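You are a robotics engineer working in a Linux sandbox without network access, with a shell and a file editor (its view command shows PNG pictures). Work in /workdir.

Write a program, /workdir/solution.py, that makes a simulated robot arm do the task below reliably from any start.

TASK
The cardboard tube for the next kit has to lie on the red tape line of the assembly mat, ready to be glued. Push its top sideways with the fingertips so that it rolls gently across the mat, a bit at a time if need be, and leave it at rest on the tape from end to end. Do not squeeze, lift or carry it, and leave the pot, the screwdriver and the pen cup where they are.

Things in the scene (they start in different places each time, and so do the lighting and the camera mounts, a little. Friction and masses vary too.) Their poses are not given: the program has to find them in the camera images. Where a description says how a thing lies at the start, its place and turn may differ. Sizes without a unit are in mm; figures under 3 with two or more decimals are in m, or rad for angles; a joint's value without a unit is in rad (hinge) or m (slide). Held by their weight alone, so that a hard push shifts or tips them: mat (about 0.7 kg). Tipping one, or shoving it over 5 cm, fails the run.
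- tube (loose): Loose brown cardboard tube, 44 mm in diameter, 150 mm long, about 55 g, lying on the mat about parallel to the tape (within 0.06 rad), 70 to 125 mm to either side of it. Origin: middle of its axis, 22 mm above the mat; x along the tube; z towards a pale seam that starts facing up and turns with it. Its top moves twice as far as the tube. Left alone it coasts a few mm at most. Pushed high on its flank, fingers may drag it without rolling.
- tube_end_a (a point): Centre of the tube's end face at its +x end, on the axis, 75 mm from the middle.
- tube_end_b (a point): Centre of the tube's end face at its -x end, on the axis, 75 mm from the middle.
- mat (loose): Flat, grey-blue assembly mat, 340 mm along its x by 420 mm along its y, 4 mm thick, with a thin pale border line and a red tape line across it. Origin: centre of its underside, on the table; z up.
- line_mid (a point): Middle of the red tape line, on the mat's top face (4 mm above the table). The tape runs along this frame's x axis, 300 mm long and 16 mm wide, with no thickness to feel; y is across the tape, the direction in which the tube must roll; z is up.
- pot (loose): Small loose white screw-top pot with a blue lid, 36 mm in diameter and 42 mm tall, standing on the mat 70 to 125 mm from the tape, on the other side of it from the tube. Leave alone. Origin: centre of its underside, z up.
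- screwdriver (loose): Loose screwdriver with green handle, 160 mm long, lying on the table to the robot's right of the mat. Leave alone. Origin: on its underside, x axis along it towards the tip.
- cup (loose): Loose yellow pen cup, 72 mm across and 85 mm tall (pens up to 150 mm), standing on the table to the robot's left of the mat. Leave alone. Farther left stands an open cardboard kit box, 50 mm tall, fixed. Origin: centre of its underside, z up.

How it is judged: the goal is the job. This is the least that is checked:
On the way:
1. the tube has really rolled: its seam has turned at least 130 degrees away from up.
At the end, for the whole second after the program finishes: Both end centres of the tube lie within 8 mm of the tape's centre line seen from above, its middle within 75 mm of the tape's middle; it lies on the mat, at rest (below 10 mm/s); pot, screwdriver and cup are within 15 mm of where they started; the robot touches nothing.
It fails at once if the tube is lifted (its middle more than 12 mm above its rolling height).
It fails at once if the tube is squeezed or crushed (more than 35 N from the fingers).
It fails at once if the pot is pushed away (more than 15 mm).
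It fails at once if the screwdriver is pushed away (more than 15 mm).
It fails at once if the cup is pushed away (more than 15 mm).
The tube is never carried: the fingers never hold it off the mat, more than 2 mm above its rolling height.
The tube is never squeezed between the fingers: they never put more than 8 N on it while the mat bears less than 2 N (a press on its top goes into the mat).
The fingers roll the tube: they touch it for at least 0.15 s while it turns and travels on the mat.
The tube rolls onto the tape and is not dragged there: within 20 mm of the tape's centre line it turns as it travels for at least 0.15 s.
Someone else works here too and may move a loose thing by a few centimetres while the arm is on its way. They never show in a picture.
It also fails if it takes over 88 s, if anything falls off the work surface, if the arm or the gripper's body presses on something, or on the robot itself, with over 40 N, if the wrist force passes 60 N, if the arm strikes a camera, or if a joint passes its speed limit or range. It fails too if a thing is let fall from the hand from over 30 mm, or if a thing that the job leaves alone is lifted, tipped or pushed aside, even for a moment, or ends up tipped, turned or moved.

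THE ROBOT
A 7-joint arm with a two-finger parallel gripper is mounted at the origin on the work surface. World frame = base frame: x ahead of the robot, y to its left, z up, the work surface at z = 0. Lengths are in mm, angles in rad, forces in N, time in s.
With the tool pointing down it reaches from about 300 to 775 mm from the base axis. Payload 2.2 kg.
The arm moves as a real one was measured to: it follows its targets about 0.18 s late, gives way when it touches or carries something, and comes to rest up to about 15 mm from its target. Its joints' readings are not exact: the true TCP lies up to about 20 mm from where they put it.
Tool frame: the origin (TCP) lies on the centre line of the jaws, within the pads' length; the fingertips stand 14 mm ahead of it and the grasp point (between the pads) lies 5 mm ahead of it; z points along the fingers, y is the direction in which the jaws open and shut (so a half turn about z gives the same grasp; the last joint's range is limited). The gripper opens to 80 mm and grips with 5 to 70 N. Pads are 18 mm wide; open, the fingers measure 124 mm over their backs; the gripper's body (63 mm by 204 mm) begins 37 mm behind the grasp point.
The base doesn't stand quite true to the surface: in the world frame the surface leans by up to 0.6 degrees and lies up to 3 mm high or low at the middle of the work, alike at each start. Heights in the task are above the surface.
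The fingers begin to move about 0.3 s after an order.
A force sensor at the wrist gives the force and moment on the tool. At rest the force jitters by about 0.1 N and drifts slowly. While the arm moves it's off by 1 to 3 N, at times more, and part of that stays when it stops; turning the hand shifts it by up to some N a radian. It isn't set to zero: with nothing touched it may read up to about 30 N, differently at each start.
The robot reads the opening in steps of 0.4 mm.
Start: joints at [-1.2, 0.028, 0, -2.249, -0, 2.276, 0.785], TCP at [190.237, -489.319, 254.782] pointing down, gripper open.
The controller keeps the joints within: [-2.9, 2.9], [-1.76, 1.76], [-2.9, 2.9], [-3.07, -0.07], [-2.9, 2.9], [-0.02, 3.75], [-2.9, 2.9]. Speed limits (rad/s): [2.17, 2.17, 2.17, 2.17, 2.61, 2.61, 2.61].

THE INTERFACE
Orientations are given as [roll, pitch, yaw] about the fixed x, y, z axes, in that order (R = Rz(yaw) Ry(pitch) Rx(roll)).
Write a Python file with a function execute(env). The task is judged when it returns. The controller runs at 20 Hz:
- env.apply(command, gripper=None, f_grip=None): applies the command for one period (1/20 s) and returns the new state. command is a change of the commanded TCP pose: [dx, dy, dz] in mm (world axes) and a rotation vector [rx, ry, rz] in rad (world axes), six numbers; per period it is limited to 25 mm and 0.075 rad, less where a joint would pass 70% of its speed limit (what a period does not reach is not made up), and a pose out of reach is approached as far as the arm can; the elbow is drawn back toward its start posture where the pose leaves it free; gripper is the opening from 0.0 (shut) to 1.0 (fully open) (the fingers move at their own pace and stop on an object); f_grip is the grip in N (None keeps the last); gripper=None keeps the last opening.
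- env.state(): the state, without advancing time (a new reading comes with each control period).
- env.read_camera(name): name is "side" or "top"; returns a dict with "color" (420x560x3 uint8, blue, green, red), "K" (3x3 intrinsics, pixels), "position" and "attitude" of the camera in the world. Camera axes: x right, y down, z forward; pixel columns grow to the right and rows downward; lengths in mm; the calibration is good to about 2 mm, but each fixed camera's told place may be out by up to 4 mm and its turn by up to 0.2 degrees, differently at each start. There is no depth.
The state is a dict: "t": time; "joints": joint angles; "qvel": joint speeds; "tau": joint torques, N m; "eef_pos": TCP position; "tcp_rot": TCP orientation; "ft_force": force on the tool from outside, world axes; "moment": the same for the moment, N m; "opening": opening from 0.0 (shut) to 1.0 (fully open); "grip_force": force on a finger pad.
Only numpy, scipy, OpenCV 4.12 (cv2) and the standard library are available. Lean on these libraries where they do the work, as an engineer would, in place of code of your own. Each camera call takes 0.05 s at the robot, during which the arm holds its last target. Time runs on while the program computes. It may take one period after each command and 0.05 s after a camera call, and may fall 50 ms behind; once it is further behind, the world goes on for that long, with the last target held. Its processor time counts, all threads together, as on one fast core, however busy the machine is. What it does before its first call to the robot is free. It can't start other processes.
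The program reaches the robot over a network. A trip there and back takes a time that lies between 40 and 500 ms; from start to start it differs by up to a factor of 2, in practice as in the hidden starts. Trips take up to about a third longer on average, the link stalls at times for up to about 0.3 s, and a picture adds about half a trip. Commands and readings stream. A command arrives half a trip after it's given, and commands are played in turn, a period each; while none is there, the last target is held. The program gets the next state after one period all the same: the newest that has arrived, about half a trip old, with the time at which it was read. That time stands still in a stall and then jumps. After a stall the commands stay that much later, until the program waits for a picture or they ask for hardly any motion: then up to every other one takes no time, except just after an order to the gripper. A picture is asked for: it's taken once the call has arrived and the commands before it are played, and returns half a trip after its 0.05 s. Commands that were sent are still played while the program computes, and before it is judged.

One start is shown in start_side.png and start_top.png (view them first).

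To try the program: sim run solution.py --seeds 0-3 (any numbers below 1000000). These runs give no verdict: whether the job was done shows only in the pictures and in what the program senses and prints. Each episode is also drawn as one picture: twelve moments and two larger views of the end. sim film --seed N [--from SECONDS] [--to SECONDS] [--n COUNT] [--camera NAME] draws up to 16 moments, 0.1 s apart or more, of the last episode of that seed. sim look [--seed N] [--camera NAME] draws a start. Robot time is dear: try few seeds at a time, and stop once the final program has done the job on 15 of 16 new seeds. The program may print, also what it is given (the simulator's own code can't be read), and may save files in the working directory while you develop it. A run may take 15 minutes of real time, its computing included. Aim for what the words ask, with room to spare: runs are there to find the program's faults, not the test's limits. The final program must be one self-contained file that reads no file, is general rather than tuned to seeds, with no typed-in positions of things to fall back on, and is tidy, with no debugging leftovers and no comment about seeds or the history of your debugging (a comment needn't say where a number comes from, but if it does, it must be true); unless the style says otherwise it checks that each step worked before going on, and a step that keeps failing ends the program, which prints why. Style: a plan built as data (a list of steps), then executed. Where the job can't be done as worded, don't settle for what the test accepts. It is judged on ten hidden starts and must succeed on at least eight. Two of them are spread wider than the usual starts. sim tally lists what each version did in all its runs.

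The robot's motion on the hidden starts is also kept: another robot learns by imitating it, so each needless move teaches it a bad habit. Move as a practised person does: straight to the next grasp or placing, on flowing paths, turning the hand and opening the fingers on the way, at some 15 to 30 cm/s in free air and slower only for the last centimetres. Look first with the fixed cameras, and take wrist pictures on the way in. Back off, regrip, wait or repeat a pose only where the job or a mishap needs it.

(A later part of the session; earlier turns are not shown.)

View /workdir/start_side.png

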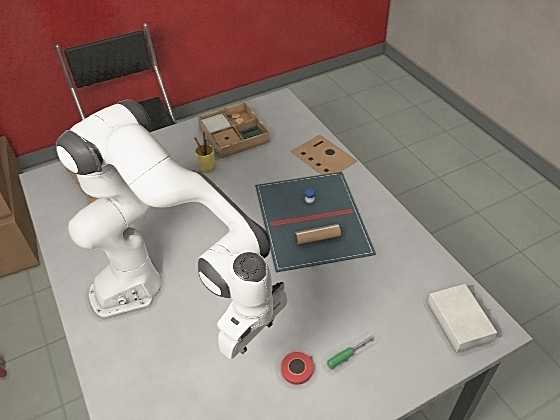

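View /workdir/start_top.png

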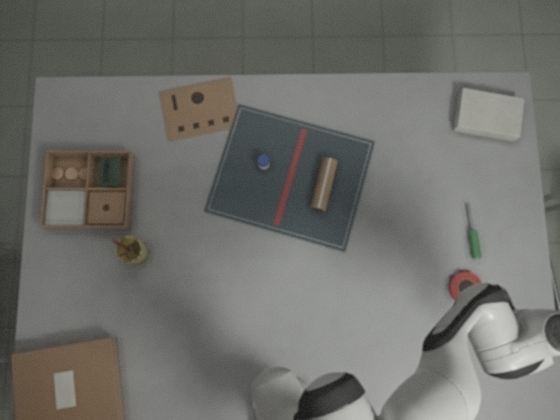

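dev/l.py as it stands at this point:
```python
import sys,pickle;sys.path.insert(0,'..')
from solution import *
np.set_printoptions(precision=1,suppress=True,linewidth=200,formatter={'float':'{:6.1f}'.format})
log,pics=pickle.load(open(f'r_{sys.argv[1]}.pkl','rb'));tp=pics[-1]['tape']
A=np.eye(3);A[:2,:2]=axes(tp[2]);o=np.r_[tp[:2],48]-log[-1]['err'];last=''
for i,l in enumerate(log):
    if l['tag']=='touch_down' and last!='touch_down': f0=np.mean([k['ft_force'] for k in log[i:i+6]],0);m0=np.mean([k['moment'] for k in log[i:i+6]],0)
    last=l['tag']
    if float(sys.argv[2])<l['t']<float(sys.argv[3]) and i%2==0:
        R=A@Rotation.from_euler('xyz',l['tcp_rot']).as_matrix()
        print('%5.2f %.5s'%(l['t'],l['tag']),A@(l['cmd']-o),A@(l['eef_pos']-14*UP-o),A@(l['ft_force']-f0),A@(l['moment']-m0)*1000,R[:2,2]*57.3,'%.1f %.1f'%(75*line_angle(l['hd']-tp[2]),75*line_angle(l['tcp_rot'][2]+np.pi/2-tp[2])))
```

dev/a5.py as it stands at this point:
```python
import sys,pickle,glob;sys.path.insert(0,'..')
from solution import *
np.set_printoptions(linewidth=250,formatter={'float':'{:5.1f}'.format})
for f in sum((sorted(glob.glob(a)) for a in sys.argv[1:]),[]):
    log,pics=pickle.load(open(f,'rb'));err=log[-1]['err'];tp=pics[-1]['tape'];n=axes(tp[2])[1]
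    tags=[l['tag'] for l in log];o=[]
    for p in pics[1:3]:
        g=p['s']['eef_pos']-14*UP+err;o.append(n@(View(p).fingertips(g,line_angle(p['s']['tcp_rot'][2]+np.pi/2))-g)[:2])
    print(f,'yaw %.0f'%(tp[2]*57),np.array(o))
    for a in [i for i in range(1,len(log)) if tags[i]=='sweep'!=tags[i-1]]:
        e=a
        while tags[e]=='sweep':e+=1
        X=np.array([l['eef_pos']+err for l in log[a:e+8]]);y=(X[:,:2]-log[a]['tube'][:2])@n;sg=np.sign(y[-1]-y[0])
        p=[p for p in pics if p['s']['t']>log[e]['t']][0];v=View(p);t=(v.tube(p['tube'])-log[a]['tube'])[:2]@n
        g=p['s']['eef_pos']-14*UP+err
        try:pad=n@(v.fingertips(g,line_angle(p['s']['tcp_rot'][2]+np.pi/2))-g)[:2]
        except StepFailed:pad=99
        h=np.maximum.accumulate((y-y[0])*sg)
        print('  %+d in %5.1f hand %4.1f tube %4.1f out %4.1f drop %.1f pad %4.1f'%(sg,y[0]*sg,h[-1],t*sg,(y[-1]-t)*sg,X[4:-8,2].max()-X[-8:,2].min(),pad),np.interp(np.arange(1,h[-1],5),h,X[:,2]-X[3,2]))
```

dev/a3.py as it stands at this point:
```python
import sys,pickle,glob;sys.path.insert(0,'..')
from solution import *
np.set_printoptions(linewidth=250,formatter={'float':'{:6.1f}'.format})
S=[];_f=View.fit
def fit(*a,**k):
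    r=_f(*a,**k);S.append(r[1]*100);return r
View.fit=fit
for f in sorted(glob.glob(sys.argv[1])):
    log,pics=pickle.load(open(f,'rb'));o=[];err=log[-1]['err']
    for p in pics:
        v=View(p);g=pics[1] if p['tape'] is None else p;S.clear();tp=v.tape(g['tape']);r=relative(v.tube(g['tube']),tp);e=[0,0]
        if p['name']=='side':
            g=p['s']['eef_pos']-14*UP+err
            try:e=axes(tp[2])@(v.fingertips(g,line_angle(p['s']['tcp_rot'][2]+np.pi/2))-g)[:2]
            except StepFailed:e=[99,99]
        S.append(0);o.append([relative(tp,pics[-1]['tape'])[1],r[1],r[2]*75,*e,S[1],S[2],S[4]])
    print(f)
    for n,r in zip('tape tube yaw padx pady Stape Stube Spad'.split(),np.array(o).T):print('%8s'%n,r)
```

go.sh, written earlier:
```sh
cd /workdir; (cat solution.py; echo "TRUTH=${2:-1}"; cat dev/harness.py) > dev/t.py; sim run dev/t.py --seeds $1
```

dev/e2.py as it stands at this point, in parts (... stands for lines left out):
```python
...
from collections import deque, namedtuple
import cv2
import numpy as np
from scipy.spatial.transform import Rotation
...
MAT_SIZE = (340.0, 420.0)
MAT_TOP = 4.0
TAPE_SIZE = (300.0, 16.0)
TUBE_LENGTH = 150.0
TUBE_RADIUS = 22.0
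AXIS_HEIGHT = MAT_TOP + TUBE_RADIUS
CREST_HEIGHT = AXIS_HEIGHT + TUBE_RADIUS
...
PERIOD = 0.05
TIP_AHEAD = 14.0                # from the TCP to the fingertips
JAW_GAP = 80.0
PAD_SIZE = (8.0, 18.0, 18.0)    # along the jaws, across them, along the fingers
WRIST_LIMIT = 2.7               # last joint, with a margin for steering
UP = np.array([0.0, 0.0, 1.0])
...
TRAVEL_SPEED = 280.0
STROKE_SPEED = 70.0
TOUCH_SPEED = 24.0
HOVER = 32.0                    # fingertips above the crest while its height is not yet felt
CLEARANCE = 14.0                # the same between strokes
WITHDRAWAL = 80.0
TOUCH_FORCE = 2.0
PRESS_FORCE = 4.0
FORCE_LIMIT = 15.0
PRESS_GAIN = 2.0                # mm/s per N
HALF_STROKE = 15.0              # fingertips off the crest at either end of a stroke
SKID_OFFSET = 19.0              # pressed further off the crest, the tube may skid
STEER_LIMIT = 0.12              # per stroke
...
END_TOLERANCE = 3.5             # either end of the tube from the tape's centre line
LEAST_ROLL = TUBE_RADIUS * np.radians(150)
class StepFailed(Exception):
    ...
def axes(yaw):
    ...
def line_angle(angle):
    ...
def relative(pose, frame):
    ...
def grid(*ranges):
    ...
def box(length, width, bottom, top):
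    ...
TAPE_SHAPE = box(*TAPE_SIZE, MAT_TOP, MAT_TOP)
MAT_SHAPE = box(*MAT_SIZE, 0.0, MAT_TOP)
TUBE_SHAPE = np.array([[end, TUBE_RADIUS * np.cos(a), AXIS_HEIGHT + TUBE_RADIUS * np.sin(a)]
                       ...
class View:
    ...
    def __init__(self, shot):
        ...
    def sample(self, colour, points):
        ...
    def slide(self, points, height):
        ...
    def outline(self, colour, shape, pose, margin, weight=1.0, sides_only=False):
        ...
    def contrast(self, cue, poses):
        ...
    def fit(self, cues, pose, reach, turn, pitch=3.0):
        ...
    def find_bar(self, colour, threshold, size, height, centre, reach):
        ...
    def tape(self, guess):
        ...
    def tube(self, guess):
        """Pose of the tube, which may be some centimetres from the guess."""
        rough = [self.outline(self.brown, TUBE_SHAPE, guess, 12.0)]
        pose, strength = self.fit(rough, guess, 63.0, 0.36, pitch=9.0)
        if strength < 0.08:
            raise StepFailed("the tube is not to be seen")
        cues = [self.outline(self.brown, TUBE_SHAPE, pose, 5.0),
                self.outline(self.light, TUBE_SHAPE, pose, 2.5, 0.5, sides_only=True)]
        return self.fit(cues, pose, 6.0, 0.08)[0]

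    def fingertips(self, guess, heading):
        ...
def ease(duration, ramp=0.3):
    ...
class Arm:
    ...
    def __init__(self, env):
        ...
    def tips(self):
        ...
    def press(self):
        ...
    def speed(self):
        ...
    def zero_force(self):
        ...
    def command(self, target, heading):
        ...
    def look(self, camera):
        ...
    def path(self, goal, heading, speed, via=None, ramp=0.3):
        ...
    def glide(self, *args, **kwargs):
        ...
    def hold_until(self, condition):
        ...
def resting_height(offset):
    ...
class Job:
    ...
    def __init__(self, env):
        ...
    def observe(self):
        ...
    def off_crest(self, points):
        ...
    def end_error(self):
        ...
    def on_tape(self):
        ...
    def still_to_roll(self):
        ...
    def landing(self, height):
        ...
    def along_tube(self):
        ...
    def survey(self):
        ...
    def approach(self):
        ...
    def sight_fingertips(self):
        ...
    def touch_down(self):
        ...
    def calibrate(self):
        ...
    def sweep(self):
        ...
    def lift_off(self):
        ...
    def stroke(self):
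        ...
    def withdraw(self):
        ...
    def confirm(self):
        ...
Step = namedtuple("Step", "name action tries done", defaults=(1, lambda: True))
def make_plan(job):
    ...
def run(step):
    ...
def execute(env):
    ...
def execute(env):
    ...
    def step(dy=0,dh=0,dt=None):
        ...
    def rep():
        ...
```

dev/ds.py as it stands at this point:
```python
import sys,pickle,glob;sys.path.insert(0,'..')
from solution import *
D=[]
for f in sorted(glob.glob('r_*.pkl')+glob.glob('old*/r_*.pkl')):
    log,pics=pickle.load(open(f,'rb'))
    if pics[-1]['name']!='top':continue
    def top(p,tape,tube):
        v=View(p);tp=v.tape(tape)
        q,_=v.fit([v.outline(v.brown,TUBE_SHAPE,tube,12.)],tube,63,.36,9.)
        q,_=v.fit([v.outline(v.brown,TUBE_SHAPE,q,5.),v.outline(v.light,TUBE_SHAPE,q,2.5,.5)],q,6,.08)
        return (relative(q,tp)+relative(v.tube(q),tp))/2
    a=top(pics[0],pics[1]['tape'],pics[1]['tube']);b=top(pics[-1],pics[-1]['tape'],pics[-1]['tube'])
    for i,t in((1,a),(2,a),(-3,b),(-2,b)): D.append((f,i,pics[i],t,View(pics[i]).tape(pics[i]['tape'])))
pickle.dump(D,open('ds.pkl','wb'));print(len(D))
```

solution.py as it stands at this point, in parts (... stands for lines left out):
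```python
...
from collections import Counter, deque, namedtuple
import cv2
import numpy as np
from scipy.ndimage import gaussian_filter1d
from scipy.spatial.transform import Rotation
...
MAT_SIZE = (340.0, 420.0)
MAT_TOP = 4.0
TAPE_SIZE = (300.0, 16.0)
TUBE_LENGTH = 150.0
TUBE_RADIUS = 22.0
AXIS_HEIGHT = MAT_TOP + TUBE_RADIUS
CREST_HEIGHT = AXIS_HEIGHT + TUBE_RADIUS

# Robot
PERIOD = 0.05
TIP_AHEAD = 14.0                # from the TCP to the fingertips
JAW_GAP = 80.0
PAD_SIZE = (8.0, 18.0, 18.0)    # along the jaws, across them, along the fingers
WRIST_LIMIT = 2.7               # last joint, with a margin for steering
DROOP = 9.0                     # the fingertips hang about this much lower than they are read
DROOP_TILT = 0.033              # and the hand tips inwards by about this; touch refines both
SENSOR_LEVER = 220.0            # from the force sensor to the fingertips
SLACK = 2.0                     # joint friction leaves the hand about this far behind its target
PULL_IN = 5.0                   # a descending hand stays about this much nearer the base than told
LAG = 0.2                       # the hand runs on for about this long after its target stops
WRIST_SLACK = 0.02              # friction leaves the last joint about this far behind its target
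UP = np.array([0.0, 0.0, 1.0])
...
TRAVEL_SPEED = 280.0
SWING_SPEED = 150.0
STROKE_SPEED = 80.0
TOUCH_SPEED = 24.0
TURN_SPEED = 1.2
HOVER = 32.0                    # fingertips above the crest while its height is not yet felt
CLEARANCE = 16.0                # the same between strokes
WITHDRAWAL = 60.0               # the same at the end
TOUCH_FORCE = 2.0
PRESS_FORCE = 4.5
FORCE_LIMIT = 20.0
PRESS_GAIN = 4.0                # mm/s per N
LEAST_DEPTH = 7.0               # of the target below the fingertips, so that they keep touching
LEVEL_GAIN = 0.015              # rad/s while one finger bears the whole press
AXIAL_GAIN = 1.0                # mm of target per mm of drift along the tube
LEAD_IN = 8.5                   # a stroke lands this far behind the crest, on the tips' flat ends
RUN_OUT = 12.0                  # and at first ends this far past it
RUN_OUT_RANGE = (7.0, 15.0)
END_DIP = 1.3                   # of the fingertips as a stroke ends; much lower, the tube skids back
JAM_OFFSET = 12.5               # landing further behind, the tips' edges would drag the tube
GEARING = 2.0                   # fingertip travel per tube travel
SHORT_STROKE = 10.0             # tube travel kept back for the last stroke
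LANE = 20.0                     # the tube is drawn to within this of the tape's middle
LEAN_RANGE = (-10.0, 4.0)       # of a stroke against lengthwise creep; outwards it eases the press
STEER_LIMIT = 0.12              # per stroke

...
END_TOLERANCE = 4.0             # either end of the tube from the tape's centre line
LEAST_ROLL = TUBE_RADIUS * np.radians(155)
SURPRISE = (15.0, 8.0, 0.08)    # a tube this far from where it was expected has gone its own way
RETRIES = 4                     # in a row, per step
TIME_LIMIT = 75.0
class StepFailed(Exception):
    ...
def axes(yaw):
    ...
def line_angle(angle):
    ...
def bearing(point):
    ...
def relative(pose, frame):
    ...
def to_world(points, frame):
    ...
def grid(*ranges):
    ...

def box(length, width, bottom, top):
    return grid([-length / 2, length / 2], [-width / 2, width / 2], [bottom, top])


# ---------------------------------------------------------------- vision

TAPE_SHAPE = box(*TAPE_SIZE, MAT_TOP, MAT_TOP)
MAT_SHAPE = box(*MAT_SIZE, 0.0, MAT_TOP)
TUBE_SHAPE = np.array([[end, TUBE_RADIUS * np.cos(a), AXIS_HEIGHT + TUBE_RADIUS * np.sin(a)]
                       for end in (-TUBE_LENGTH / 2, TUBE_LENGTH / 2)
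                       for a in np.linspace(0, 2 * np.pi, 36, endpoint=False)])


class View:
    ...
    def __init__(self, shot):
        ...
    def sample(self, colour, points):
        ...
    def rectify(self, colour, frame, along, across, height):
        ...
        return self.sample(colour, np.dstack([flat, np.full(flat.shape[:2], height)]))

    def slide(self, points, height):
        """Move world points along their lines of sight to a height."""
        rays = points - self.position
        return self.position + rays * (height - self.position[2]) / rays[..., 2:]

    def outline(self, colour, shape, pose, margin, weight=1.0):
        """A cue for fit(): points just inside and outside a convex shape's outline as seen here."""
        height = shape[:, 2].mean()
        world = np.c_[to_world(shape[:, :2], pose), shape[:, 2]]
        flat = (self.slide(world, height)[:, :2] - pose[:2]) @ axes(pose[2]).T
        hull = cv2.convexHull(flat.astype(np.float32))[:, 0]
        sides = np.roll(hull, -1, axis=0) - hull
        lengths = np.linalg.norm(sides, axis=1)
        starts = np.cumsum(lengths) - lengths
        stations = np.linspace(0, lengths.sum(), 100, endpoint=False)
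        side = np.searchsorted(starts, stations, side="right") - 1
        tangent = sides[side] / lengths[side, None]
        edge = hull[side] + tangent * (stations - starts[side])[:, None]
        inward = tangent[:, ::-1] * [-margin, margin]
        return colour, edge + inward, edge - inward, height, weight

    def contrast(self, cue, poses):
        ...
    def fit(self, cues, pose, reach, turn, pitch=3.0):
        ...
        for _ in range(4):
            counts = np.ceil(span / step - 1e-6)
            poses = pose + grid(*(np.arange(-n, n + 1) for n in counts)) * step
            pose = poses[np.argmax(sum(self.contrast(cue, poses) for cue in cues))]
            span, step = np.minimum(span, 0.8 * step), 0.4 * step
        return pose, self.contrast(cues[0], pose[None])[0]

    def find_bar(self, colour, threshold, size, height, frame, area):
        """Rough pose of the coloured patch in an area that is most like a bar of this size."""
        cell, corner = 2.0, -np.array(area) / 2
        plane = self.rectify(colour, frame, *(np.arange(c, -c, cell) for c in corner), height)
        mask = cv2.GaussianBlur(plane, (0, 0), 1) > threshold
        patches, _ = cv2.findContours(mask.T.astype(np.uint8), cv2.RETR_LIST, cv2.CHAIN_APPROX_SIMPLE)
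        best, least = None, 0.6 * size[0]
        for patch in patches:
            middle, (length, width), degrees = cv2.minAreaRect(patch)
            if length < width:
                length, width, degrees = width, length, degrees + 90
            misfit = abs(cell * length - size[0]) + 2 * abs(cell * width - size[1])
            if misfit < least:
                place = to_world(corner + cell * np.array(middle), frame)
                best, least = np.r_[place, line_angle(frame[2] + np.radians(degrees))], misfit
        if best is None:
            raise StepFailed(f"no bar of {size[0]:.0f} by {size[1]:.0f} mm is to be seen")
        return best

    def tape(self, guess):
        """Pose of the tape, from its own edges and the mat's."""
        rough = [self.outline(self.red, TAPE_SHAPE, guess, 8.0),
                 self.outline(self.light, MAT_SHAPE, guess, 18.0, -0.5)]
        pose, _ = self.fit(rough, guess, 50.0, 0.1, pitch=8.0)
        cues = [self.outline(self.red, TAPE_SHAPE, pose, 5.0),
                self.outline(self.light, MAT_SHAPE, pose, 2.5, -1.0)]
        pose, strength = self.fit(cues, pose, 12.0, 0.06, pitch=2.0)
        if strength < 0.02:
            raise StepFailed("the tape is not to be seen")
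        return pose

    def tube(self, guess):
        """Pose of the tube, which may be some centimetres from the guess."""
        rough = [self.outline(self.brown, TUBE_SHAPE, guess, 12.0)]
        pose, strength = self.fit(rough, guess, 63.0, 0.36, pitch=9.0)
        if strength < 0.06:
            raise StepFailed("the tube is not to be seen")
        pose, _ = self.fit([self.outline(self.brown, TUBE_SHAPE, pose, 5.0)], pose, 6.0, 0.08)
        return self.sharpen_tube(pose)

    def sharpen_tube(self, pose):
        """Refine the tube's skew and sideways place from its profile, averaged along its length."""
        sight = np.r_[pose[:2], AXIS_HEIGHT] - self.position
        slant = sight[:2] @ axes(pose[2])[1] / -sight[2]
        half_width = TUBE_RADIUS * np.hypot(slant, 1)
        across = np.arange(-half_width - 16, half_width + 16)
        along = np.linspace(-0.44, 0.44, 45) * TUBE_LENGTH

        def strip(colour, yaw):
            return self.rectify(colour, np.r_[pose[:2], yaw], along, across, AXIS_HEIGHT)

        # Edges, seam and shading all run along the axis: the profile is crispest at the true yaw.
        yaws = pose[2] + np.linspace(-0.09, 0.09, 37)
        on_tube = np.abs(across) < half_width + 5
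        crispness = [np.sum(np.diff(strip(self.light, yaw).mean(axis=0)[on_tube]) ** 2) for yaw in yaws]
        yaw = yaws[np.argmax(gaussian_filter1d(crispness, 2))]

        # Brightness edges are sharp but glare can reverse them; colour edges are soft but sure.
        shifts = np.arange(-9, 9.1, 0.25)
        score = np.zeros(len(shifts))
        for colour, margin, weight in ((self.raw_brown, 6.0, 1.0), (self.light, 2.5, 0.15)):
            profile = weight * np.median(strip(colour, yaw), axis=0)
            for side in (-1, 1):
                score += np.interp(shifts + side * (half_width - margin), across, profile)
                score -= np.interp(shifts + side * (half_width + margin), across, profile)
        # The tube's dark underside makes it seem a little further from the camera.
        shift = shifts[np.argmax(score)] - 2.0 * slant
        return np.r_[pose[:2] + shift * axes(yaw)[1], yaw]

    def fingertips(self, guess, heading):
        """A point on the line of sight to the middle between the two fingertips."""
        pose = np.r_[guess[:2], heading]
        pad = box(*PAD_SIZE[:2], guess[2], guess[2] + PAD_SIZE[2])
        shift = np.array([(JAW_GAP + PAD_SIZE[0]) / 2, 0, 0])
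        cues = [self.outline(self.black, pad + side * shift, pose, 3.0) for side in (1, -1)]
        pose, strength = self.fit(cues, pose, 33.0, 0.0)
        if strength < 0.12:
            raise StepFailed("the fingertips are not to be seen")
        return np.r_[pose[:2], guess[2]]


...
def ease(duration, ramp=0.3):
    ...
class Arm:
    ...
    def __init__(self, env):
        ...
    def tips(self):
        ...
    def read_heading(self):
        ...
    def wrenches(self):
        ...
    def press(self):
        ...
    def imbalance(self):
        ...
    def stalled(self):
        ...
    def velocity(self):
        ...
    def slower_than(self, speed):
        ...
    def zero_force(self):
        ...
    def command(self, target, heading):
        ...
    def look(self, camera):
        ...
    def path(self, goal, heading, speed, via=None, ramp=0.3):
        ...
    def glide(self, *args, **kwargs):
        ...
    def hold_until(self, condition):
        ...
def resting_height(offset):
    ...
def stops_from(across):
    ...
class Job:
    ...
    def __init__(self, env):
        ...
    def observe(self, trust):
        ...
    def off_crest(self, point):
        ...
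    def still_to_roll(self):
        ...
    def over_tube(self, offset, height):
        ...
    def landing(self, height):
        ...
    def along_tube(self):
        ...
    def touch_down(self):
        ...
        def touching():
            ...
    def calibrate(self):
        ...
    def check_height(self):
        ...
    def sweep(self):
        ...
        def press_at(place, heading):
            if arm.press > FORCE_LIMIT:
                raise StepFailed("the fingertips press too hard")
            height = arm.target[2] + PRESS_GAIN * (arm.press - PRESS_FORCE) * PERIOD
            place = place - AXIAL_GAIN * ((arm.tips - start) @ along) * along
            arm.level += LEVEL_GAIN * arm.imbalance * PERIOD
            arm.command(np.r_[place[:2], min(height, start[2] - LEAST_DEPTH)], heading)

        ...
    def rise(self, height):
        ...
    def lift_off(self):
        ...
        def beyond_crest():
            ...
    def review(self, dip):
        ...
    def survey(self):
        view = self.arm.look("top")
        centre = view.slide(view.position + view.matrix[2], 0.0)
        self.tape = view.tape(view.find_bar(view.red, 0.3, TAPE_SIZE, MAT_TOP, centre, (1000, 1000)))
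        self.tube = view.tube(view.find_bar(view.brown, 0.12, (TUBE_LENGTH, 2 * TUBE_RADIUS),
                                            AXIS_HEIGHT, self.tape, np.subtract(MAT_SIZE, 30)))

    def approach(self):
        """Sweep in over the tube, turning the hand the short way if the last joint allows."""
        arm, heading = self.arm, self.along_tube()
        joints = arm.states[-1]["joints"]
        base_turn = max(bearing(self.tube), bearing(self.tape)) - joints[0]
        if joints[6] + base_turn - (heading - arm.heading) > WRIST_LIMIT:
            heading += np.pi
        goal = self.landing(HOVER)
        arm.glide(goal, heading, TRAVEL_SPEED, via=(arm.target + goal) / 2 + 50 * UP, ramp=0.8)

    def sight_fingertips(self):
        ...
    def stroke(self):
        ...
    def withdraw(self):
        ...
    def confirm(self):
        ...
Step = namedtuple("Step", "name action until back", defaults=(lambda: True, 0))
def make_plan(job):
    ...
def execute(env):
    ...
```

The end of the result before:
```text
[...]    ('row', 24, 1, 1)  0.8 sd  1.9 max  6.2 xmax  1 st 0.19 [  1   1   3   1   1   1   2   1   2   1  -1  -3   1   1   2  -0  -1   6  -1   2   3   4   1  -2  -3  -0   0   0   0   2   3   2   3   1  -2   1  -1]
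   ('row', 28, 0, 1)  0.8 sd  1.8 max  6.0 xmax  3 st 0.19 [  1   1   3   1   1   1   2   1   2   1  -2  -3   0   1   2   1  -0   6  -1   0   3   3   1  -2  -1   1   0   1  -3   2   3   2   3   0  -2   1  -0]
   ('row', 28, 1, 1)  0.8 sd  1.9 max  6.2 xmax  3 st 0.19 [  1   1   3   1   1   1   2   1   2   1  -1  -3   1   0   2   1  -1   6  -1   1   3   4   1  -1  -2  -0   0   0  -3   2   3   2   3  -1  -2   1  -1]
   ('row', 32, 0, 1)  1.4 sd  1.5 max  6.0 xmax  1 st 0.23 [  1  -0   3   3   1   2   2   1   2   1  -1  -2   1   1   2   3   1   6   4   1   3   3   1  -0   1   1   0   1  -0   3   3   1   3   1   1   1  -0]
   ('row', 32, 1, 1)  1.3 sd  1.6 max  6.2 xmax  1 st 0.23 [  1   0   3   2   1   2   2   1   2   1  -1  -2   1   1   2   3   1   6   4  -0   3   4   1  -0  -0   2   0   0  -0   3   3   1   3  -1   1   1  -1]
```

```bash
cd /workdir/dev; python3 l.py 589_-96 4.6 12 | cut -c1-140
```

```text
 4.69 touch [   6.4 -104.0   -9.6] [  -0.8  -99.1    2.0] [   0.0   -0.1    0.5] [   0.1  -41.2    1.2] [   0.8   -1.0] -3.4 -2.8
 4.80 touch [   6.4 -104.0  -12.0] [  -0.3  -99.6    1.2] [  -0.3   -0.2    1.7] [  -5.0  -44.6    3.5] [   0.9   -1.1] -3.4 -2.9
 5.23 sweep [   6.3 -103.9  -10.1] [   0.9 -100.6    0.9] [  -0.9    0.4    4.2] [  29.5  -42.0    6.9] [   1.2   -1.3] -3.4 -3.4
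 5.33 sweep [   5.8 -102.2  -10.2] [   1.0 -100.6    0.9] [  -1.0    0.4    4.5] [  54.5  -34.9   20.9] [   1.2   -1.3] -3.0 -3.4
 5.43 sweep [   4.7  -97.1  -10.3] [   1.1 -100.6    0.9] [  -0.9    0.0    4.2] [  35.1  -19.3    5.4] [   1.2   -1.3] -2.0 -3.4
 5.53 sweep [   3.1  -90.2  -10.3] [   1.6 -100.2    1.0] [  -1.1   -0.3    4.1] [  -6.1   47.2    0.9] [   1.2   -1.4] -0.6 -3.4
 5.62 sweep [   0.8  -83.9  -10.5] [   2.8  -98.7    1.0] [  -1.4   -0.5    4.6] [  -4.7  169.0   -6.5] [   1.3   -1.4] 0.7 -3.2
 5.73 sweep [  -1.8  -80.4  -10.3] [   5.4  -94.7    0.8] [  -0.9    0.1    9.5] [  -5.9  578.8  -20.2] [   1.4   -1.4] 1.4 -2.3
 5.83 sweep [  -4.1  -79.8   -8.5] [   7.0  -90.7    0.8] [  -0.8   -0.1   10.0] [ -22.6  790.1   -0.5] [   1.5   -1.4] 1.5 -1.4
 5.92 lift_ [  -4.1  -79.8   -7.1] [   7.2  -86.5    0.8] [   0.0    0.7    8.8] [   2.4  343.9   -7.8] [   1.5   -1.5] 1.5 -0.6
 6.02 lift_ [  -4.1  -79.8    1.1] [   7.1  -83.9    0.9] [   0.7    0.2    7.5] [  13.9  166.5  -14.6] [   1.7   -1.5] 1.5 -0.1
 6.12 lift_ [  -4.1  -79.8   12.3] [   6.5  -82.6    1.0] [   0.7    0.2    4.5] [  14.8   49.7   -7.1] [   1.7   -1.6] 1.5 0.1
 6.17 lift_ [  -4.1  -79.8   16.7] [   5.9  -82.3    1.2] [   0.1    0.1    1.6] [  18.3   -7.6   -6.0] [   1.7   -1.6] 1.5 0.2
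 6.33 lift_ [  -4.1  -79.8   16.9] [   3.9  -82.5    3.5] [   0.2   -0.4   -0.4] [  17.9   10.4   -1.9] [   1.7   -1.6] 1.5 0.3
 6.70 touch [  -2.8  -82.1   16.9] [   3.3  -82.8   13.0] [   0.1    0.1    0.1] [  -7.7    5.3   -2.0] [   2.1   -1.8] 1.4 0.3
 6.81 touch [   3.2  -92.8   15.6] [   3.0  -82.6   12.7] [  -0.0   -0.1   -0.1] [   3.7    5.3   -0.2] [   2.1   -1.8] 0.9 0.3
 6.89 touch [   8.6 -102.6   10.1] [   2.6  -83.0   12.7] [   0.2    0.0   -0.1] [  19.8  -20.1    1.9] [   2.0   -1.8] 0.1 0.3
 7.01 touch [   9.9 -104.9    4.1] [   1.1  -86.8   13.3] [  -0.2    0.4    0.6] [  47.4   45.3   -4.5] [   1.9   -1.9] -0.4 -0.2
 7.10 touch [   9.9 -105.0    2.9] [   1.4  -92.6   14.1] [  -1.1   -0.0    0.5] [ -30.1   18.4    0.0] [   1.9   -2.0] -0.5 -0.8
 7.21 touch [   9.9 -105.0    0.5] [   2.5  -98.0   11.7] [   0.7   -0.3    0.1] [ -67.0  -17.1   -6.2] [   1.9   -2.0] -0.5 -1.4
 7.31 touch [   9.9 -105.0   -1.9] [   3.1  -99.8    7.6] [   0.6   -0.7    0.6] [ -32.0    2.2   -5.3] [   1.8   -1.9] -0.5 -1.6
 7.40 touch [   9.9 -105.0   -4.3] [   3.5 -100.0    4.1] [  -0.2   -0.4    0.8] [  -8.0    3.7    2.2] [   1.7   -1.8] -0.5 -1.7
 7.50 touch [   9.9 -105.0   -6.7] [   3.6  -99.9    1.1] [  -0.9   -0.6    0.6] [ -29.7   19.1    3.6] [   1.5   -1.7] -0.5 -1.7
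 7.58 touch [   9.9 -105.0   -9.1] [   3.9 -100.3    0.5] [  -0.8   -0.8    2.9] [ -56.3  173.8   11.6] [   1.5   -1.7] -0.5 -1.7
 7.71 touch [   9.9 -105.0   -8.3] [   4.0 -101.1    0.3] [  -1.0   -0.0    3.2] [ -41.8  244.8   12.3] [   1.5   -1.7] -0.5 -1.7
 7.80 sweep [   9.8 -104.4   -9.1] [   4.1 -101.5    0.3] [  -1.0   -0.3    3.4] [ -66.0  253.7   14.5] [   1.6   -1.7] -0.5 -1.7
 7.91 sweep [   9.0 -100.7   -9.8] [   4.1 -101.8    0.2] [  -0.9   -0.5    4.2] [ -69.9  319.1   18.6] [   1.5   -1.8] -0.7 -1.7
 8.01 sweep [   7.4  -94.0  -10.4] [   4.1 -101.9    0.2] [  -1.0   -0.3    3.8] [ -81.4  263.8   15.4] [   1.5   -1.8] -1.0 -1.7
 8.11 sweep [   5.8  -86.8  -11.0] [   4.2 -101.7    0.1] [  -1.3   -0.5    4.2] [ -98.7  287.8   14.0] [   1.5   -1.8] -1.3 -1.7
 8.21 sweep [   3.8  -79.5  -11.4] [   5.0 -100.6    0.1] [  -1.1   -1.5    3.9] [-114.5  280.1    7.0] [   1.6   -1.7] -1.7 -1.7
 8.31 sweep [   0.8  -72.2  -11.8] [   6.9  -97.5    0.0] [  -1.1   -1.4    5.8] [-120.9  304.6    2.9] [   1.6   -1.6] -2.0 -1.5
 8.41 sweep [  -2.9  -65.0  -11.6] [   9.0  -93.0   -0.5] [   0.1   -1.2    5.8] [-170.2  226.3    4.6] [   1.6   -1.5] -2.4 -1.1
 8.50 sweep [  -5.9  -59.6  -11.5] [   9.7  -87.1   -3.0] [   0.5   -0.9    1.4] [ -94.7  -28.5    7.9] [   1.5   -1.3] -2.6 -0.8
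 8.61 sweep [  -5.4  -57.7  -12.9] [   7.8  -78.0   -9.4] [  -0.5   -0.2    0.2] [ -43.6  -22.0    0.2] [   1.3   -1.0] -2.7 -0.5
 8.70 lift_ [  -4.3  -57.6  -13.7] [   5.5  -70.9  -14.7] [   0.1   -0.1    0.6] [ -39.7  -31.7    2.4] [   1.2   -0.8] -2.7 -0.6
 8.80 lift_ [  -4.3  -57.6   -9.4] [   2.8  -64.7  -18.3] [  -1.1    0.2   -1.0] [ -25.3   -0.3    1.5] [   1.1   -0.7] -2.7 -0.7
 8.87 lift_ [  -4.3  -57.6    1.4] [   1.6  -61.9  -19.2] [  -0.3    0.1    0.2] [ -20.9   13.5    4.0] [   1.1   -0.7] -2.7 -0.8
 9.01 lift_ [  -4.3  -57.6   12.2] [   1.0  -59.6  -19.0] [  -0.4    0.4   -0.3] [ -14.3   -9.0   -5.3] [   1.0   -0.7] -2.7 -0.9
 9.11 lift_ [  -4.3  -57.6   16.5] [   1.4  -60.0  -16.6] [  -0.7    0.2   -0.5] [ -27.7   -1.0    4.6] [   1.2   -0.8] -2.7 -1.0
 9.19 lift_ [  -4.3  -57.6   16.6] [   2.4  -61.1  -11.5] [  -0.4   -0.3   -0.4] [ -45.6  -15.3   -4.8] [   1.5   -1.0] -2.7 -1.1
 9.31 lift_ [  -4.3  -57.6   16.6] [   3.6  -62.4   -0.5] [   0.0    0.0   -0.8] [ -41.9   -7.2   -4.7] [   1.8   -1.2] -2.7 -1.2
 9.61 touch [  -4.1  -57.4   16.6] [   2.9  -61.8   14.6] [   0.4    0.3    0.0] [  22.9  -14.5   -2.4] [   1.9   -1.3] -2.7 -1.3
 9.71 touch [   1.6  -52.2   16.2] [   2.0  -61.3   13.8] [   0.1    0.6   -0.0] [  31.4   -2.8   -0.4] [   1.8   -1.3] -2.4 -1.2
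 9.81 touch [  11.1  -43.6   11.2] [   1.6  -60.6   13.3] [  -0.3   -0.1   -0.2] [ -12.1   18.9   -0.1] [   1.8   -1.2] -1.6 -1.2
 9.91 touch [  13.6  -41.3    4.2] [   3.6  -57.2   13.2] [  -0.4    0.0    0.2] [ -42.9   22.9   -7.5] [   1.8   -1.2] -1.0 -0.9
10.00 touch [  13.7  -41.2    2.6] [   7.2  -50.6   12.9] [   0.1   -0.4   -0.2] [   4.2  -33.4   -4.0] [   1.8   -1.2] -0.9 -0.4
10.10 touch [  13.7  -41.2    0.2] [  10.4  -42.8   10.5] [   0.8    0.7    0.7] [  71.4  -63.3    1.7] [   1.6   -1.1] -0.9 0.2
10.21 touch [  13.7  -41.2   -2.2] [  11.3  -38.0    6.7] [   0.6    0.8    0.5] [  59.2  -60.5    0.7] [   1.3   -0.9] -0.9 0.6
10.31 touch [  13.7  -41.2   -4.6] [  10.4  -37.1    3.7] [   0.1   -0.1   -0.1] [   4.2  -44.4    0.7] [   1.1   -0.8] -0.9 0.6
10.41 touch [  13.7  -41.2   -7.0] [   9.6  -37.6    1.3] [   0.8    0.3   -0.4] [ -10.5  -45.9   -7.8] [   1.0   -0.8] -0.9 0.5
10.50 touch [  13.7  -41.2   -9.4] [   9.5  -38.1   -0.1] [  -0.4    0.1    2.1] [  -6.0  -61.9   -4.1] [   1.1   -0.8] -0.9 0.5
10.61 touch [  13.7  -41.2  -11.8] [   9.6  -38.8   -0.2] [  -0.2   -0.0    2.1] [  -1.3  -29.8    0.3] [   1.2   -0.9] -0.9 0.4
10.70 touch [  13.7  -41.2  -11.0] [   9.7  -39.2   -0.4] [  -0.5    0.2    3.7] [  -2.4   -8.5   12.9] [   1.2   -0.9] -0.9 0.4
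10.81 sweep [  13.4  -40.6  -11.2] [   9.9  -39.7   -0.5] [  -0.4   -0.2    4.8] [ -12.1   49.6   12.4] [   1.3   -1.0] -0.9 0.4
10.91 sweep [  12.3  -36.9  -11.2] [   9.9  -40.0   -0.5] [  -0.3    0.0    4.1] [  -7.7   37.8    7.7] [   1.4   -1.0] -0.8 0.3
11.01 sweep [  10.2  -30.2  -11.3] [   9.9  -39.9   -0.5] [  -0.4    0.2    3.8] [ -17.0   56.7    9.3] [   1.4   -1.0] -0.7 0.3
11.11 sweep [   7.8  -22.8  -11.5] [  10.5  -39.2   -0.5] [  -0.9   -0.1    4.4] [ -71.3   77.4   10.9] [   1.4   -1.1] -0.5 0.5
11.20 sweep [   4.7  -15.5  -11.5] [  11.7  -37.0   -0.7] [  -0.8   -0.9    7.5] [-102.7  223.3   11.7] [   1.5   -1.1] -0.4 0.7
11.31 sweep [   0.8   -8.2  -10.2] [  13.6  -32.6   -0.7] [  -0.9   -1.3    9.6] [-178.1  455.7   19.9] [   1.7   -1.2] -0.2 0.9
11.41 sweep [  -1.8   -2.7   -8.2] [  13.8  -26.7   -0.2] [   1.2   -0.7    9.0] [-124.4  144.3   16.3] [   1.8   -1.2] -0.1 1.1
11.51 sweep [  -2.4   -0.8   -7.4] [  13.5  -18.9    0.1] [   2.3   -0.8    7.7] [ -26.2    1.7   16.1] [   2.0   -1.2] -0.1 1.3
11.60 lift_ [  -2.1   -0.8   -7.2] [  12.2  -11.8    0.1] [   1.0   -0.3    6.4] [   1.7   24.1    4.6] [   2.0   -1.2] -0.1 1.5
11.70 lift_ [  -2.1   -0.8   -3.1] [  10.3   -6.4   -0.1] [   1.9    0.7    6.2] [  39.4   53.7    5.0] [   1.8   -1.1] -0.1 1.6
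11.79 lift_ [  -2.1   -0.8    7.2] [   8.9   -4.5   -0.1] [   1.7    0.4    5.2] [   4.0   22.5    5.3] [   1.7   -1.1] -0.1 1.7
11.91 lift_ [  -2.1   -0.8   14.8] [   7.5   -3.9    0.0] [   0.7    0.2    1.3] [  -1.3  -38.0   -3.7] [   1.6   -1.1] -0.1 1.7
```

```bash
cd /workdir; python3 - <<'E'
s=open('solution.py').read()
def rep(a,b):
    global s
    assert s.count(a)==1,a
    s=s.replace(a,b)
def block(a,b,new):
    global s
    i=s.index(a);s=s[:i]+new+s[s.index(b,i):]
block("    def find_bar","    def tape(self",'''    def rough_tape(self):
        """Rough pose of the red patch on the table that is most like the tape in size."""
        centre = self.slide(self.position + self.matrix[2], 0.0)[:2]
        cell, reach = 2.0, 500.0
        ticks = np.arange(-reach, reach, cell)
        plane = self.rectify(self.red, np.r_[centre, 0], ticks, ticks, MAT_TOP)
        mask = cv2.GaussianBlur(plane, (0, 0), 1) > np.median(plane) + 0.25
        patches, _ = cv2.findContours(mask.T.astype(np.uint8), cv2.RETR_LIST, cv2.CHAIN_APPROX_SIMPLE)
        best, least = None, 0.6 * TAPE_SIZE[0]
        for patch in patches:
            middle, (length, width), degrees = cv2.minAreaRect(patch)
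            if length < width:
                length, width, degrees = width, length, degrees + 90
            misfit = abs(cell * length - TAPE_SIZE[0]) + 2 * abs(cell * width - TAPE_SIZE[1])
            if misfit < least:
                place = centre + cell * np.array(middle) - reach
                best, least = np.r_[place, line_angle(np.radians(degrees))], misfit
        if best is None:
            raise StepFailed("nothing like the tape is to be seen")
        return best

''')
rep('''    def tube(self, guess):
        """Pose of the tube, which may be some centimetres from the guess."""''','''    def tube(self, guess, reach=63.0, turn=0.36):
        """Pose of the tube, within a reach and a turn of the guess."""''')
rep("guess, 63.0, 0.36, pitch","guess, reach, turn, pitch")
rep("strength < 0.06","strength < 0.025");rep("strength < 0.12","strength < 0.08")
block("        centre = view.slide(view.position","    def approach",'''        self.tape = view.tape(view.rough_tape())
        self.tube = view.tube(self.tape, reach=153.0, turn=0.12)

''')
block("        pad = box(*PAD_SIZE","        shift = np.array",'''        slant = self.slant(guess, heading)
        corners = box(*PAD_SIZE[:2], 0.0, PAD_SIZE[2])
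        seen = corners[:, :2] + corners[:, 2:] * slant
        # The gripper's body hides the pads' upper part.
        away = np.sign(slant[1])
        body_edge = max(BODY_EDGE[1] * abs(slant[1]) - BODY_EDGE[0], 0)
        pad = np.c_[seen[:, 0], away * np.minimum(away * seen[:, 1], body_edge), np.full(8, guess[2])]
''')
rep("        return np.r_[pose[:2], guess[2]]","        return np.r_[pose[:2] - EDGE_BIAS * slant[1] * axes(heading)[1], guess[2]]")
rep('''        sight = np.r_[pose[:2], AXIS_HEIGHT] - self.position
        slant = sight[:2] @ axes(pose[2])[1] / -sight[2]
''','''        slant = self.slant(np.r_[pose[:2], AXIS_HEIGHT], pose[2])[1]
''')
block("        # The tube's dark underside","        return np.r_[pose[:2] + shift","        shift = shifts[np.argmax(score)] - EDGE_BIAS * slant\n")
rep('''    def outline(''','''    def slant(self, point, heading):
        """Run of the line of sight to a point, along and across a heading, per mm of its fall."""
        sight = point - self.position
        return axes(heading) @ sight[:2] / -sight[2]

    def outline(''')
rep("TAPE_SHAPE = box","EDGE_BIAS = 2.0                 # seen at 45 degrees, tube and pads seem about this much further off\nTAPE_SHAPE = box")
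rep("WRIST_LIMIT = ","BODY_EDGE = (32.0, 65.0)        # the gripper body's outline: beside the fingertips, above them\nWRIST_LIMIT = ")
rep("LEAD_IN = 8.5","LEAD_IN = 7.5");rep("JAM_OFFSET = 12.5","JAM_OFFSET = 12.0")
rep("JAM_OFFSET = ","SLIP_DIP = 3.5                  # this much lower, they have slipped off the crest\nJAM_OFFSET = ")
rep("LEAST_DEPTH = 7.0               # of the target below the fingertips, so that they keep touching","DEPTH_RANGE = (7.0, 16.0)       # of the target below the landing height during a stroke")
rep('''            height = arm.target[2] + PRESS_GAIN * (arm.press - PRESS_FORCE) * PERIOD
''','''            if arm.tips[2] < start[2] - SLIP_DIP:
                self.felt = False
                raise StepFailed("the fingertips slipped off the tube's crest")
            depth = start[2] - arm.target[2] + PRESS_GAIN * (PRESS_FORCE - arm.press) * PERIOD
''')
rep("min(height, start[2] - LEAST_DEPTH)","start[2] - np.clip(depth, *DEPTH_RANGE)")
open('solution.py','w').write(s)
E
cd dev; cat > b2.py <<'E'
import sys,pickle,glob,time;sys.path.insert(0,'..')
from solution import *
E=[];t=time.process_time()
for f in sorted(glob.glob('r_*.pkl')+glob.glob('old*/r_*.pkl'))+['bad10.pkl']:
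    log,pics=pickle.load(open(f,'rb'));v=View(pics[0]);r=v.rough_tape();tp=v.tape(r);tb=v.tube(tp,153,.12);p=[p for p in pics if p['name']=='side'][1]
    e=abs(relative(tb,tp)-relative(p['tube'],p['tape']))*[1,1,75]
    if e.max()>8:print(f,relative(tb,tp))
    else:E.append(np.r_[e,abs(r-tp)])
print(len(E),np.max(E,0),(time.process_time()-t)/len(E))
E
python3 b2.py; mkdir old9; mv r_*.pkl old9; cd ..; bash dev/go.sh 214-215 | grep -v drawn; cd dev; python3 a5.py 'r_*.pkl' | cut -c1-62
```

```text
old6/r_525_-66.pkl [-4.01196646e+00  7.40858810e+01  4.68400000e-02]
old6/r_593_-66.pkl [ 1.25086437e+01 -1.19920399e+02 -3.49600000e-02]
bad10.pkl [-3.07025723e+00 -8.65584121e+01  3.49600000e-02]
52 [6.08822966e+00 4.10934364e+00 2.28553267e+00 2.81600000e+00
 7.68000000e-01 5.12000000e-03] 0.4885154329038462
seed 214: ran (27.48 s, 0.68 s of it while the program computed)
  peaks (forces smoothed over 0.04 s; joint_speed as a share of its limit): {'wrist_N': 9.83, 'joint_speed': 0.25}
  printed:
    Trying 'sight the fingertips and the tube' again: the fingertips are not to be seen.
      5.5 land off -3.2 dz 0.0 err [  2.   20.4 -10.6] lvl 1.9 tube [  2.4 -98.2  -3.6]
      8.2 land off -5.8 dz 0.1 err [  2.   20.4 -10.7] lvl 2.2 tube [  6.3 -83.9  -0.5]
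      11.0 land off -5.5 dz -0.2 err [  2.   20.4 -10.5] lvl 1.7 tube [  6.2 -64.7  -0.8]
      13.8 land off -7.5 dz -0.4 err [  2.   20.4 -10. ] lvl 1.6 tube [  7.3 -44.5  -0.1]
      16.7 land off -7.6 dz -0.4 err [ 2.  20.4 -9.6] lvl 1.6 tube [  7.6 -21.9   0.2]
    Trying 'check that the tube lies on the tape' again: an end of the tube lies 4.7 mm off the centre line.
      21.8 land off 6.2 dz 0.2 err [ 2.  20.4 -9.8] lvl 1.4 tube [9.  4.2 0.5]
    The tube lies on the tape, its ends within 0.6 mm of the centre line.
    end 23.9 side [ 7.9 -0.4 -0.2] tape [589.1 -96.9  14.3] q7 1.96
    TOP TRUTH [ 3.3 -0.7 -0.8] end err 1.4
    log 589_-96
seed 215: ran (20.52 s, 0.49 s of it while the program computed)
  peaks (forces smoothed over 0.04 s; joint_speed as a share of its limit): {'wrist_N': 5.28, 'joint_speed': 0.29}
  printed:
      5.4 land off 4.1 dz 0.0 err [ 0.  19.2 -8.4] lvl 1.9 tube [ 4.2 75.3  0.6]
      8.4 land off 7.9 dz 0.2 err [ 0.  19.2 -8.7] lvl 2.1 tube [ 6.5 59.4  0.3]
      11.4 land off 6.2 dz 0.5 err [ 0.  19.2 -9.1] lvl 1.8 tube [ 5.1 36.6 -0.4]
      14.8 land off 3.9 dz 0.3 err [ 0.  19.2 -9.4] lvl 2.0 tube [ 2.8 18.7  0.5]
    The tube lies on the tape, its ends within 2.2 mm of the centre line.
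    end 16.9 side [ 4.2  1.8 -0.4] tape [ 601.1 -107.7   12.3] q7 1.92
    TOP TRUTH [ 0.4  1.7 -0.2] end err 1.9
    log 601_-107
2 run
r_589_-96.pkl yaw 14 [ -1.1  -2.1]
  +1 in  -3.1 hand 28.5 tube 13.8 out 11.4 drop 0.3 pad -1.8 [
  +1 in  -6.0 hand 37.3 tube 18.8 out 12.5 drop 0.6 pad -3.2 [
  +1 in  -5.6 hand 37.8 tube 19.8 out 12.3 drop 0.4 pad -4.2 [
  +1 in  -7.6 hand 40.2 tube 22.9 out  9.7 drop 0.2 pad -3.0 [
  +1 in  -7.6 hand 45.8 tube 26.4 out 11.7 drop 0.4 pad -6.9 [
  -1 in  -6.1 hand 10.0 tube  4.5 out -0.6 drop 0.2 pad -4.8 [
r_601_-107.pkl yaw 12 [  2.0   0.7]
  -1 in  -4.1 hand 28.9 tube 15.7 out  9.2 drop 0.1 pad -2.7 [
  -1 in  -7.8 hand 43.2 tube 23.0 out 12.4 drop 1.2 pad -0.1 [
  -1 in  -6.1 hand 37.8 tube 16.2 out 15.5 drop 1.1 pad -0.2 [
  -1 in  -3.9 hand 35.3 tube 16.6 out 14.8 drop 1.3 pad -3.8 [
```

```bash
cd /workdir; sed -i 's/strength < 0.08/strength < 0.03/' solution.py; cd dev; python3 a3.py 'r_*.pkl' | grep -E 'r_|pad'; cat > b3.py <<'E'
import sys,pickle;sys.path.insert(0,'..')
from solution import *
np.set_printoptions(linewidth=250,formatter={'float':'{:3.0f}'.format})
for i in(0,1):
    o=[]
    for f,sp,err,n,ds in pickle.load(open('ds2.pkl','rb')):
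        p=sp[i];v=View(p);t=p['s']['eef_pos']-14*UP;h=line_angle(p['s']['tcp_rot'][2]+np.pi/2)
        o.append(axes(h)@(v.slide(v.fingertips(t-9*UP,h),(t+err)[2])-t-err)[:2])
    print(np.array(o).T)
E
python3 b3.py
```

```text
r_589_-96.pkl
    padx [   0.0   -0.9    0.7   -0.4   -1.6   -3.0   -3.2  -30.2   -6.5   -3.3    0.0]
    pady [   0.0   -1.1   -2.1   -0.5   -1.8   -3.2   -4.2   -3.0   -6.9   -4.8    0.0]
    Spad [   0.0   35.9   30.0   47.8   46.0   35.8   32.8   21.9   36.4   34.3    0.0]
r_601_-107.pkl
    padx [   0.0    1.5    0.2   -0.3   -0.4    0.8   -4.3    0.0]
    pady [   0.0    2.0    0.7   -2.7   -0.1   -0.2   -3.8    0.0]
    Spad [   0.0   24.7   29.9   43.4   45.8   39.1   48.4    0.0]
[[ -0  -0  -1   2   1   0  -1   0   0  -1   4   3   1   0  -1   1   1   1  -0   0  -1   1   0   2   1   1  -0  -0   1  -1  -1   0  -1  -0   0   0   1]
 [  1  -2   3   2  -1   1   6  -1   3   1   2  -0   1   0  -1   1   1   5   2   1  -0   2  -2   0  -1  -1  -4  -1  -1   0   3  -2   0  -1   2   1  -1]]
[[  0   0   0   0   0   0  -0  -0  -0   0   0   0   0   1  -0   1   1   0   0   0  -0   0   0   1   1   1   0  -0  -0   1   0  -0  -0   0   0   0   0]
 [ -1  -2   1   2  -1   1  -1  -0   1  -1  -2  -3  -1   0   0   2  -1   4   3   0   1   1  -1  -2  -0  -0  -1  -2  -1   1   1  -0   1  -0   0  -0  -2]]
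```

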